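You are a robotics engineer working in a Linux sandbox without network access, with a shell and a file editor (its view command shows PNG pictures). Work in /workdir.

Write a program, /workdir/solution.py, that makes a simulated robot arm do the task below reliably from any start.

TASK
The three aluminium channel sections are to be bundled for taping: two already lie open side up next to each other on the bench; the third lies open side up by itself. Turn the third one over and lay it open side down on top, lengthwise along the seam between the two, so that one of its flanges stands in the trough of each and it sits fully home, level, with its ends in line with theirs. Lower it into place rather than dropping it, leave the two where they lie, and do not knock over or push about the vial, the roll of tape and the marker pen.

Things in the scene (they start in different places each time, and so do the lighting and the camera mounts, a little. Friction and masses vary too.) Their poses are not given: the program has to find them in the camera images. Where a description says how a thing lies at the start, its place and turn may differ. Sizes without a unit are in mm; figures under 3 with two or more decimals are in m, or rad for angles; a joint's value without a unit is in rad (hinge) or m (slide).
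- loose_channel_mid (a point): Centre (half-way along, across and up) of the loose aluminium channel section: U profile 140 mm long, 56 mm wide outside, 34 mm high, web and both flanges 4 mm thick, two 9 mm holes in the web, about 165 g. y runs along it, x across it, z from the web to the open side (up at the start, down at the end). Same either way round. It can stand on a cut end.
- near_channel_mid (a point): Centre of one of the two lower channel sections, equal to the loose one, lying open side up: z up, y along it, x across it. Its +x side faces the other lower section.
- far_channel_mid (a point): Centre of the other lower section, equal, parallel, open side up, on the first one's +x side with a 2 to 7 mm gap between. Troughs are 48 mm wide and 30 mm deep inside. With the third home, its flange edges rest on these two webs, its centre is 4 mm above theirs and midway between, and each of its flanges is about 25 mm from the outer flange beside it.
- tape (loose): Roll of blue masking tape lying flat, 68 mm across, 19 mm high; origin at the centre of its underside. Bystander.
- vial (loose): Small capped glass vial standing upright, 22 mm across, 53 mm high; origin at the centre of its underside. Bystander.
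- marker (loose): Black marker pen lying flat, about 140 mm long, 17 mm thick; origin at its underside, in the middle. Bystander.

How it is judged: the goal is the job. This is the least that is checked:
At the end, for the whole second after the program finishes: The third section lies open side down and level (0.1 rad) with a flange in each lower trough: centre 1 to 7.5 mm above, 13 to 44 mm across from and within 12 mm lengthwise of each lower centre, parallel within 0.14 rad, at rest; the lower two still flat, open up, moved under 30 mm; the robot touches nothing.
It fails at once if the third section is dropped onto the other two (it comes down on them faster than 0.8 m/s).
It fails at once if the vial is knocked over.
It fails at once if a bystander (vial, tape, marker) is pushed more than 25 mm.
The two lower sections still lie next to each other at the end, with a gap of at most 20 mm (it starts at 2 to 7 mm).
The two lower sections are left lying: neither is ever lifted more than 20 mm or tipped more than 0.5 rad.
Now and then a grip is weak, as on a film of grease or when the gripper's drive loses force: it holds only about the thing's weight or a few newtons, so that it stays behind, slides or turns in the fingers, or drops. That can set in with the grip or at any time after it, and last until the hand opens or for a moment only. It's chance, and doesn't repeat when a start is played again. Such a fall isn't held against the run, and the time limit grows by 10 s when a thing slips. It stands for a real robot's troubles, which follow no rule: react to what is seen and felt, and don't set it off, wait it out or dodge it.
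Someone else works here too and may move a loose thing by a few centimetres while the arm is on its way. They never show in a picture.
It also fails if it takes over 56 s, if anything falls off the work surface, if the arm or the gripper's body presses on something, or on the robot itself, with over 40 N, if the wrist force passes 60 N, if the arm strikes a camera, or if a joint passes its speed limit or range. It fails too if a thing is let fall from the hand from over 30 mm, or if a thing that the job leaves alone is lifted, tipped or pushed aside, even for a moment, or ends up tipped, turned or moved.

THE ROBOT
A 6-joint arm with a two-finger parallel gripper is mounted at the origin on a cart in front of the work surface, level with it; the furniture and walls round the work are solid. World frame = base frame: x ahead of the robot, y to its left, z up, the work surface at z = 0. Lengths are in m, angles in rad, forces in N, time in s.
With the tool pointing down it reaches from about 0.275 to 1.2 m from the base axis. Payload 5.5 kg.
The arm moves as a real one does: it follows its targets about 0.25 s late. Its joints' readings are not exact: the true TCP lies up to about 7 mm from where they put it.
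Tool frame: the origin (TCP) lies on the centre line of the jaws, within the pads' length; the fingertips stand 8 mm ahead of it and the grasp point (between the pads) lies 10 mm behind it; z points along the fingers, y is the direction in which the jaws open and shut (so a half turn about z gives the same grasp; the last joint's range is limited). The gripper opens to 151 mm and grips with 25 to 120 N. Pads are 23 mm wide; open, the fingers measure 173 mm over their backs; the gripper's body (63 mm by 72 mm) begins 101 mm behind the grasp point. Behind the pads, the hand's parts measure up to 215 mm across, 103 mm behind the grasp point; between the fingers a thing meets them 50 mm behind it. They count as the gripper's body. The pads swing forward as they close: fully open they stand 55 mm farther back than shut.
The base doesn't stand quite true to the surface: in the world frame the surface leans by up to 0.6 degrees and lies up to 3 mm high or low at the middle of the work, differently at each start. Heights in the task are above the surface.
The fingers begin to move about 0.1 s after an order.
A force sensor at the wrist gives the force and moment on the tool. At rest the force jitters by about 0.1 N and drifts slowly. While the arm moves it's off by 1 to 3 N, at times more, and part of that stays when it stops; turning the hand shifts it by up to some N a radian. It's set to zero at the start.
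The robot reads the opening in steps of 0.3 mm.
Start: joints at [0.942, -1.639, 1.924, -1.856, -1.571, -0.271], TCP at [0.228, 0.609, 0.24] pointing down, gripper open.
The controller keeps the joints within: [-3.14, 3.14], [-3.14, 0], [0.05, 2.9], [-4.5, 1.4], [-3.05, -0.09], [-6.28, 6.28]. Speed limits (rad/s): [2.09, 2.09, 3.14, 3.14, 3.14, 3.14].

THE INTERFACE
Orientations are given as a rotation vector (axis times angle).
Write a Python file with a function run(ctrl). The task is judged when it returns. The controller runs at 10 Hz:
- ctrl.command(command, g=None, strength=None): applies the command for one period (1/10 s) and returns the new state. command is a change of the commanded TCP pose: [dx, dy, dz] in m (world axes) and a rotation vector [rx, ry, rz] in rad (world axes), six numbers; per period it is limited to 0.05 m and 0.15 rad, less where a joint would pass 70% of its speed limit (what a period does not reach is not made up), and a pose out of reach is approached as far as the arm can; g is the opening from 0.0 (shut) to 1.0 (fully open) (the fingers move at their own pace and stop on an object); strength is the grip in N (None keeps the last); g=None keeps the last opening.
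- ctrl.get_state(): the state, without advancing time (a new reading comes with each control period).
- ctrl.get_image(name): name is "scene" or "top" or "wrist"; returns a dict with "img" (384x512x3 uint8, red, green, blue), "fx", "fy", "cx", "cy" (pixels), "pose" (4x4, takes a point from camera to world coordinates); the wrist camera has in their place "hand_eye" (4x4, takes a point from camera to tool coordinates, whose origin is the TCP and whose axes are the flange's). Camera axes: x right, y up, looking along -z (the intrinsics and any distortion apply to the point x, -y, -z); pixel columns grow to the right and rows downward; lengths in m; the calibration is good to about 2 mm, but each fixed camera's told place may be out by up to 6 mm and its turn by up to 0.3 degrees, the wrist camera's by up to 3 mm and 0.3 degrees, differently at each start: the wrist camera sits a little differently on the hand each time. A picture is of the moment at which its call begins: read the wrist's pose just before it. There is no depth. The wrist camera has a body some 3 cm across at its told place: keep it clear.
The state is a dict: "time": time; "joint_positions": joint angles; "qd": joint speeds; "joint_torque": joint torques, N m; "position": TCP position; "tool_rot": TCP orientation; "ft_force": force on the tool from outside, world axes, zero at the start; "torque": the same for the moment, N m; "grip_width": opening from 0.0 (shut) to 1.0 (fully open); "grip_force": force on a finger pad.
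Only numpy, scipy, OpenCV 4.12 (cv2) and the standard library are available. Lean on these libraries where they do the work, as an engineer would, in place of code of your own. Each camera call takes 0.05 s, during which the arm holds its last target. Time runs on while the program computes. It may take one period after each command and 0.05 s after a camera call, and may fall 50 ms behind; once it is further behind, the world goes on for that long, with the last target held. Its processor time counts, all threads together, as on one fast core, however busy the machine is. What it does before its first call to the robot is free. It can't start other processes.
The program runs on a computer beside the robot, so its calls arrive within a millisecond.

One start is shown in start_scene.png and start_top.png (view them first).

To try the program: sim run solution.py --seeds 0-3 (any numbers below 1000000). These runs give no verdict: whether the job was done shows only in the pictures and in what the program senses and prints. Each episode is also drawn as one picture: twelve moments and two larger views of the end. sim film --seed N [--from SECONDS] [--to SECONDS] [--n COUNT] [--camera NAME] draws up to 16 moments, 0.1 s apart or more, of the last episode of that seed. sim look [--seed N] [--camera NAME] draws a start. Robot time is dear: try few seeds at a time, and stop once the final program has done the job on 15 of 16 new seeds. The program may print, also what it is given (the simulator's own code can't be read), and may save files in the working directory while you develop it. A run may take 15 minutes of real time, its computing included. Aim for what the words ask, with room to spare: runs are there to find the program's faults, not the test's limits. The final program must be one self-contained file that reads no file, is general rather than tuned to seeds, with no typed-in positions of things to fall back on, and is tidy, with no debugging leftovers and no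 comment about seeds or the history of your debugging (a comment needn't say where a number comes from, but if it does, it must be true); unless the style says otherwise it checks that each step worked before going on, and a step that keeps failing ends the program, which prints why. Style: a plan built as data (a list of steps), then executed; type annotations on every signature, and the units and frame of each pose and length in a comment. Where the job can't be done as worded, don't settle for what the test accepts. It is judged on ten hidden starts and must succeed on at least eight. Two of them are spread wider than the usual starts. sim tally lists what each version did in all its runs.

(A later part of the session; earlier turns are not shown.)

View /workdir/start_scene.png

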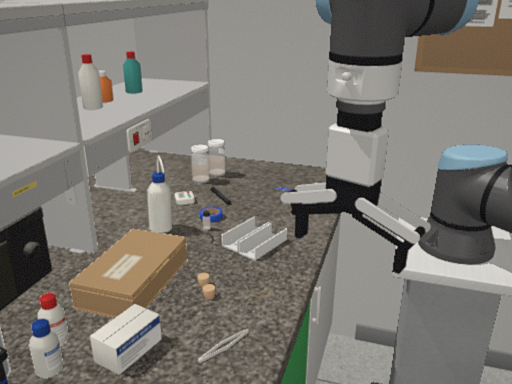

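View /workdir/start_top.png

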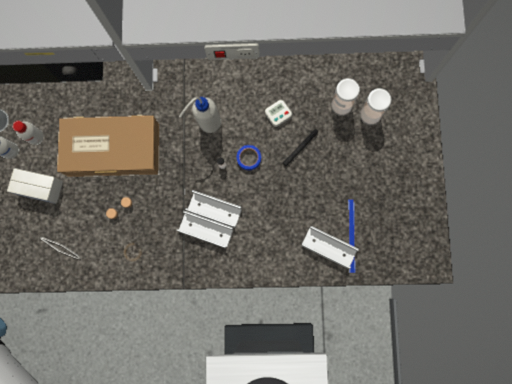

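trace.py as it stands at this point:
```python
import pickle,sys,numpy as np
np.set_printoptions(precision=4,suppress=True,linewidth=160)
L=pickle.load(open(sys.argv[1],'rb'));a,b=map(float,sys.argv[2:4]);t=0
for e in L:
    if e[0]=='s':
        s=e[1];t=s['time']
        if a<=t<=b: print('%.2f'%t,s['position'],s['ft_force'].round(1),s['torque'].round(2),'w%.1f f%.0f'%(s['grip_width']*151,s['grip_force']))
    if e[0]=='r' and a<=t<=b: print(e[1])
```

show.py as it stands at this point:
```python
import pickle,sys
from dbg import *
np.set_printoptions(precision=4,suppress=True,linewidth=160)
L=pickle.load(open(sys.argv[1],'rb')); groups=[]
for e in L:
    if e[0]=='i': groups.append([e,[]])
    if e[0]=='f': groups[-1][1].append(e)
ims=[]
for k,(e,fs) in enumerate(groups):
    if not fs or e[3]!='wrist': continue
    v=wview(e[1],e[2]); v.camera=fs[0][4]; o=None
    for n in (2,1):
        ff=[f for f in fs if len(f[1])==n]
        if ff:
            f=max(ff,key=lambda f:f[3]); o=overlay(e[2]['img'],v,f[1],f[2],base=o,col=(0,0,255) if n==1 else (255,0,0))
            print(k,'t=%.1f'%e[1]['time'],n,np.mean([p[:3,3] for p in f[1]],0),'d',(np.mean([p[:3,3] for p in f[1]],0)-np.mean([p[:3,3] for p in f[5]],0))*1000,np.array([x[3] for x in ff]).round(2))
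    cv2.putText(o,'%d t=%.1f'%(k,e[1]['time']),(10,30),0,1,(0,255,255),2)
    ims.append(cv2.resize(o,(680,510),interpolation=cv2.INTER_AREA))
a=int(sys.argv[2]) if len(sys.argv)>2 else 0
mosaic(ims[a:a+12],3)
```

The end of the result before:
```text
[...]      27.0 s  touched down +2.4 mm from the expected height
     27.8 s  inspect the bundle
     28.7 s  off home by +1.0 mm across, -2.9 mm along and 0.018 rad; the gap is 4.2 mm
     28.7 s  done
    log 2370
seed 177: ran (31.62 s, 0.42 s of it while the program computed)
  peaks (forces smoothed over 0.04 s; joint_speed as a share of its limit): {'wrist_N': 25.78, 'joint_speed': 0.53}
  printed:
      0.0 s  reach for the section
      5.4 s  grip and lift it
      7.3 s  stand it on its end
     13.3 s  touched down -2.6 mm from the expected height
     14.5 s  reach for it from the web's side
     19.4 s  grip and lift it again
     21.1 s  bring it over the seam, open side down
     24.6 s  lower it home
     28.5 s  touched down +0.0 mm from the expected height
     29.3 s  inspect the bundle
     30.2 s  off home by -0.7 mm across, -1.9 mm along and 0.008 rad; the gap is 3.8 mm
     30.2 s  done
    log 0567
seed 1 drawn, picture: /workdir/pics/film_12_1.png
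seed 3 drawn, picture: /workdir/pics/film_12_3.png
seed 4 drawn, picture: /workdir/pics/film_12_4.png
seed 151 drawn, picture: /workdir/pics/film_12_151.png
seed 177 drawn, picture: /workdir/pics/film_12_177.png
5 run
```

```bash
cd /workdir; python3 trace.py data/c_3715.pkl 12.3 13.3; python3 trace.py data/c_3715.pkl 26.5 27.5;python3 trace.py data/c_2673.pkl 19 22.3; for k in 3715 2370 0567 2673; do python3 show.py data/c_$k.pkl; cp m.png m_$k.png; done;  python3 show.py data/c_0676.pkl
```

View /workdir/m.png

View /workdir/pics/film_12_177.png

```text
12.38 [ 0.4749 -0.0784  0.0659] [ 0.3 -0.2 -2. ] [-2.58 -0.01  0.02] w55.3 f27
12.48 [ 0.4749 -0.0784  0.0651] [-0.1  0.1 -1.5] [-2.57 -0.01  0.02] w55.3 f27
12.58 [ 0.4749 -0.0784  0.0643] [ 0.3  0.4 -1.6] [-2.57 -0.01  0.02] w55.3 f27
12.68 [ 0.4751 -0.0785  0.0639] [-3.5 -0.7 20.8] [2.62 1.87 0.95] w55.3 f28
12.78 [ 0.4752 -0.0786  0.0638] [-7.3 -1.  34.9] [6.14 3.35 1.92] w55.3 f29
12.88 [ 0.4752 -0.0786  0.0639] [-5.4 -0.  25.5] [4.09 2.64 1.44] w55.3 f28
touched down -2.4 mm from the expected height
12.98 [ 0.4752 -0.0785  0.064 ] [-3.8  0.4 17.4] [2.24 1.92 1.01] w55.3 f28
13.08 [ 0.4751 -0.0785  0.0637] [-0.1  0.3  0.5] [-2.08  0.    0.03] w69.6 f0
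13.18 [ 0.4751 -0.0785  0.0638] [-0.   0.1  0.6] [-2.06 -0.    0.03] w85.8 f0
13.28 [ 0.4751 -0.0784  0.0639] [0.1 0.3 0.4] [-2.07 -0.01  0.02] w87.4 f0
26.53 [0.6456 0.1113 0.0286] [-0.  -0.3 -2.4] [-2.37  0.57  0.01] w55.3 f27
26.63 [0.6456 0.1113 0.0279] [ 0.2 -0.  -2. ] [-2.36  0.57  0.02] w55.3 f27
26.73 [0.6456 0.1113 0.027 ] [-0.1 -0.2 -1.7] [-2.37  0.57  0.01] w55.3 f27
26.83 [0.6456 0.1113 0.0262] [-0.1  0.  -1.7] [-2.37  0.57  0.02] w55.3 f27
26.93 [0.6456 0.1113 0.0255] [-0.1 -0.1 -0.4] [-2.    0.54  0.07] w55.3 f27
27.03 [0.6458 0.1113 0.0249] [-0.8  0.2  4.4] [-0.6   0.45  0.27] w55.3 f27
27.13 [0.646  0.1113 0.0244] [-0.4 -0.7  4.5] [-0.55  0.4   0.21] w55.3 f27
27.23 [0.646  0.1113 0.0244] [-0.1 -0.1  3.4] [-0.72  0.36  0.12] w55.3 f27
touched down +0.9 mm from the expected height
27.33 [0.646  0.1113 0.0246] [0.8 0.1 0.9] [-1.36  0.23 -0.12] w55.3 f27
27.43 [0.6458 0.1113 0.0247] [ 0.1 -0.1 -0.2] [-1.93  0.47  0.02] w69.8 f0
19.04 [0.4746 0.1864 0.068 ] [0.6 0.1 0.3] [-2.46 -0.01 -0.  ] w88.0 f0
19.14 [0.4745 0.1864 0.0667] [0.8 0.3 0. ] [-2.45 -0.02 -0.01] w88.0 f0
grip and lift it again
19.24 [0.4745 0.1864 0.066 ] [0.6 0.4 0. ] [-2.45 -0.01 -0.01] w88.0 f0
19.34 [0.4745 0.1864 0.0657] [0.8 0.5 0. ] [-2.46 -0.01 -0.01] w73.8 f0
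19.44 [0.4745 0.1864 0.0656] [0.5 0.4 0.2] [-2.45 -0.01 -0.01] w65.1 f0
19.54 [0.4745 0.1864 0.0655] [0.7 0.5 0.2] [-2.45 -0.01 -0.01] w62.0 f0
19.64 [0.4745 0.1864 0.0655] [0.7 0.5 0.1] [-2.45 -0.01 -0.01] w58.9 f0
19.74 [0.4745 0.1864 0.0654] [0.5 0.1 1.2] [-2.25  0.1   0.09] w56.2 f2
19.84 [0.4747 0.1864 0.0656] [0.2 0.2 3.9] [-1.47  0.23  0.14] w55.3 f26
19.94 [0.4747 0.1864 0.0656] [0.5 0.4 2.8] [-1.76  0.18  0.07] w55.3 f26
20.04 [0.4746 0.1864 0.0655] [0.9 0.6 0.9] [-2.19  0.02 -0.04] w55.9 f12
20.14 [0.4746 0.1864 0.0655] [0.9 0.7 1.2] [-2.16  0.02 -0.04] w55.9 f11
20.24 [0.4746 0.1864 0.0655] [0.7 0.6 0.9] [-2.15  0.03 -0.04] w55.9 f11
20.34 [0.4745 0.1864 0.0654] [0.7 0.3 0.3] [-2.44 -0.01 -0.  ] w70.1 f0
20.44 [0.4745 0.1864 0.0654] [0.7 0.4 0.4] [-2.44 -0.   -0.01] w86.0 f0
20.54 [0.4745 0.1864 0.0654] [0.7 0.4 0.2] [-2.44 -0.01 -0.01] w88.0 f0
20.64 [0.4745 0.1864 0.0654] [0.8 0.5 0.2] [-2.45 -0.01 -0.02] w88.0 f0
20.74 [0.4745 0.1864 0.0654] [0.7 0.4 0.2] [-2.44 -0.01 -0.  ] w88.0 f0
20.84 [0.4745 0.1864 0.0654] [0.9 0.6 0. ] [-2.45 -0.02 -0.02] w73.8 f0
20.94 [0.4745 0.1864 0.0654] [0.7 0.4 0.1] [-2.44 -0.01 -0.01] w65.1 f0
21.04 [0.4745 0.1864 0.0654] [0.6 0.5 0.3] [-2.45 -0.01 -0.  ] w62.0 f0
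21.14 [0.4745 0.1864 0.0654] [0.7 0.4 0.3] [-2.45 -0.02 -0.01] w58.9 f0
21.24 [0.4746 0.1864 0.0654] [0.6 0.2 1. ] [-2.32  0.04  0.01] w56.2 f2
21.34 [0.4746 0.1864 0.0655] [0.3 0.2 3.4] [-1.58  0.18  0.08] w55.3 f26
21.44 [0.4746 0.1864 0.0656] [0.3 0.1 3.5] [-1.6   0.18  0.08] w55.3 f26
21.54 [0.4746 0.1864 0.0655] [0.3 0.1 3.4] [-1.6   0.18  0.08] w55.3 f26
21.64 [0.4746 0.1864 0.0655] [0.3 0.2 3.3] [-1.59  0.17  0.08] w55.3 f26
21.74 [0.4745 0.1864 0.0657] [ 0.3  0.6 -2.4] [-3.06  0.01  0.02] w55.3 f26
21.84 [0.4743 0.1865 0.0684] [-0.1  1.  -2.5] [-3.07 -0.01  0.01] w55.3 f26
21.94 [0.4744 0.1865 0.0746] [ 0.1  0.4 -1.3] [-3.03 -0.02 -0.01] w55.3 f26
22.04 [0.4746 0.1864 0.0832] [ 1.2  1.7 -1.3] [-2.92 -0.01 -0.02] w55.3 f26
22.14 [0.4747 0.1863 0.0907] [ 0.7  0.1 -1.2] [-2.86 -0.01  0.  ] w55.3 f26
22.24 [0.4746 0.1863 0.0954] [ 1.2  0.8 -1.7] [-2.89 -0.01 -0.01] w55.3 f26
1 t=2.8 1 [ 0.596  -0.1727  0.0229] d [ 5.0135 -9.2698  5.8417] [0.99]
2 t=3.8 1 [ 0.5961 -0.1725  0.0229] d [ 0.0419  0.2249 -0.0304] [0.99]
3 t=7.2 1 [ 0.5944 -0.1746  0.1061] d [-1.831  -2.1316 -1.088 ] [0.97]
6 t=16.0 1 [ 0.4767 -0.0706  0.0765] d [1.4921 4.5362 3.0197] [0.96]
7 t=16.7 1 [ 0.4767 -0.0724  0.0759] d [-0.0335 -1.762  -0.5554] [0.99]
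8 t=20.4 1 [ 0.4765 -0.0739  0.107 ] d [-0.1927 -1.6092 -1.3644] [0.88]
10 t=23.7 2 [0.6437 0.1032 0.0176] d [ 8.1943 -7.8411  0.0648] [0.93]
10 t=23.7 1 [0.6232 0.0554 0.0877] d [ 0.0727 -0.501  -0.1254] [0.9]
11 t=24.6 1 [0.6432 0.1016 0.0678] d [ 0.0351 -0.5845  0.8925] [0.88]
13 t=28.9 2 [0.6428 0.1004 0.0213] d [-0.9126 -2.7868  3.7207] [0.98]
13 t=28.9 1 [0.6435 0.1019 0.0255] d [-0.4901 -1.3631  0.1402] [0.85]
1 t=2.5 1 [ 0.5584 -0.0779  0.0221] d [ 4.0109 -0.7525  4.7254] [0.75 0.75 0.75]
2 t=3.6 1 [ 0.5585 -0.0798  0.0201] d [ 0.1542 -1.9622 -1.9854] [0.8]
3 t=7.0 1 [ 0.5573 -0.0819  0.1037] d [-1.4199 -2.1183 -0.7149] [0.74 0.75 0.29 0.37 0.74]
4 t=9.7 1 [ 0.4749 -0.0502  0.1026] d [-0.0063 -0.2255 -0.4167] [0.91]
5 t=10.5 1 [ 0.4749 -0.0502  0.0833] d [ 0.026  -0.237  -0.0395] [0.9]
6 t=15.7 1 [ 0.4742 -0.0454  0.0722] d [-1.2291  4.7139  1.7737] [1.]
7 t=16.4 1 [ 0.4745 -0.0459  0.0721] d [ 0.3403 -0.512  -0.0918] [1.]
8 t=20.1 1 [ 0.475  -0.0448  0.1047] d [0.4006 1.0664 0.0779] [0.88]
10 t=23.6 2 [0.6473 0.1786 0.0177] d [ 5.6214 -7.6496  0.7083] [0.91]
10 t=23.6 1 [0.6389 0.1307 0.0861] d [-0.4262  0.6443 -1.2344] [0.88]
13 t=28.7 2 [0.6473 0.1804 0.0202] d [0.0117 1.7611 2.4263] [0.84]
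13 t=28.7 1 [0.6462 0.1775 0.0244] d [-1.8948 -1.2749  0.2573] [0.83]
1 t=2.9 1 [ 0.429  -0.2392  0.0248] d [-1.7451  4.4681  7.2661] [0.99]
2 t=3.9 1 [ 0.4289 -0.2403  0.0231] d [-0.1518 -1.1409 -1.702 ] [0.99]
3 t=7.3 1 [ 0.4303 -0.2426  0.1057] d [ 1.1712 -2.2266 -1.7048] [0.94]
4 t=10.4 1 [ 0.4749 -0.0254  0.1062] d [-0.0511 -0.4398  0.2287] [0.83]
5 t=11.2 1 [ 0.4748 -0.0252  0.0861] d [-0.0938 -0.2034 -0.2251] [0.83]
6 t=16.7 1 [ 0.4754 -0.0232  0.0728] d [ 0.0751  1.6845 -0.7343] [0.85]
7 t=17.4 1 [ 0.4753 -0.0242  0.0728] d [-0.0632 -0.9854  0.0071] [0.9]
8 t=21.1 1 [ 0.4756 -0.023   0.1052] d [ 0.2179  1.1653 -0.1631] [0.98]
10 t=24.6 2 [0.6556 0.1533 0.0215] d [-2.1289 -0.1389  3.881 ] [0.9]
10 t=24.6 1 [0.6687 0.0988 0.0879] d [-0.5259 -0.4362 -0.1069] [0.65 0.36 0.41 0.48 0.49]
11 t=25.7 1 [0.6561 0.1516 0.0723] d [ 0.3202 -0.5012  1.5838] [0.88]
12 t=26.7 1 [0.6556 0.1526 0.0381] d [ 0.1629 -0.7027  2.0616] [0.9]
13 t=30.2 2 [0.6544 0.1539 0.0229] d [-1.2576  0.6032  1.4127] [0.92]
13 t=30.2 1 [0.6554 0.1521 0.0271] d [-0.9157 -1.2907  0.1227] [0.96]
1 t=4.2 1 [0.4823 0.1851 0.0217] d [ 7.9505 -2.0425  4.2634] [1.]
2 t=5.1 1 [0.4825 0.1857 0.0211] d [ 0.2119  0.5785 -0.5165] [1.]
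3 t=8.6 1 [0.4826 0.1858 0.1053] d [-0.1175  0.3239 -0.1498] [0.93]
4 t=10.9 1 [0.4744 0.1872 0.1038] d [ 0.1776  0.034  -0.1547] [0.89]
6 t=16.4 1 [0.4744 0.1855 0.0757] d [-0.3174 -1.6043  0.3425] [0.99]
7 t=17.2 1 [0.4745 0.1869 0.0751] d [ 0.1476  1.4211 -0.5974] [0.99]
8 t=22.3 1 [0.4749 0.187  0.1071] d [ 0.3067  0.1232 -0.4792] [0.98]
10 t=26.2 2 [ 0.6406 -0.1667  0.0229] d [ 9.219  -5.2293  5.7068] [0.99]
13 t=31.6 2 [ 0.6416 -0.1636  0.0267] d [0.9378 3.059  3.7905] [0.9]
13 t=31.6 1 [ 0.641  -0.1657  0.0304] d [-0.0273  1.2675 -0.2285] [0.88]
1 t=2.9 1 [ 0.5074 -0.1831  0.0202] d [-9.982  26.1893  3.5448] [0.48 0.82]
2 t=3.9 1 [ 0.5066 -0.1847  0.0182] d [-0.7894 -1.6112 -2.0137] [0.91]
3 t=7.3 1 [ 0.5072 -0.1847  0.1023] d [ 0.2744  0.0376 -0.1966] [0.73 0.73 0.72 0.34 0.73]
4 t=10.1 1 [ 0.5246 -0.0757  0.1015] d [-0.295  -0.7174  0.4559] [0.62 0.63 0.52 0.36 0.62]
5 t=11.0 1 [ 0.5247 -0.0754  0.0816] d [ 0.1275  0.3537 -4.6946] [0.6  0.61 0.62 0.33 0.61]
6 t=16.2 1 [ 0.5254 -0.07    0.0726] d [-0.0452  5.105   1.839 ] [0.92]
7 t=16.9 1 [ 0.5242 -0.0735  0.0713] d [-1.1651 -3.4944 -1.3238] [0.87]
8 t=20.6 1 [ 0.5257 -0.0708  0.1045] d [0.1096 0.6421 0.599 ] [0.62 0.59 0.62 0.6  0.59 0.65]
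10 t=24.3 2 [0.547  0.2566 0.0178] d [4.013  4.4125 0.6809] [0.97]
13 t=29.4 2 [0.5463 0.254  0.0219] d [-0.7022 -2.5513  4.1381] [0.98]
13 t=29.4 1 [0.5458 0.2559 0.0259] d [-1.7792 -0.8056  0.0074] [0.99]
```

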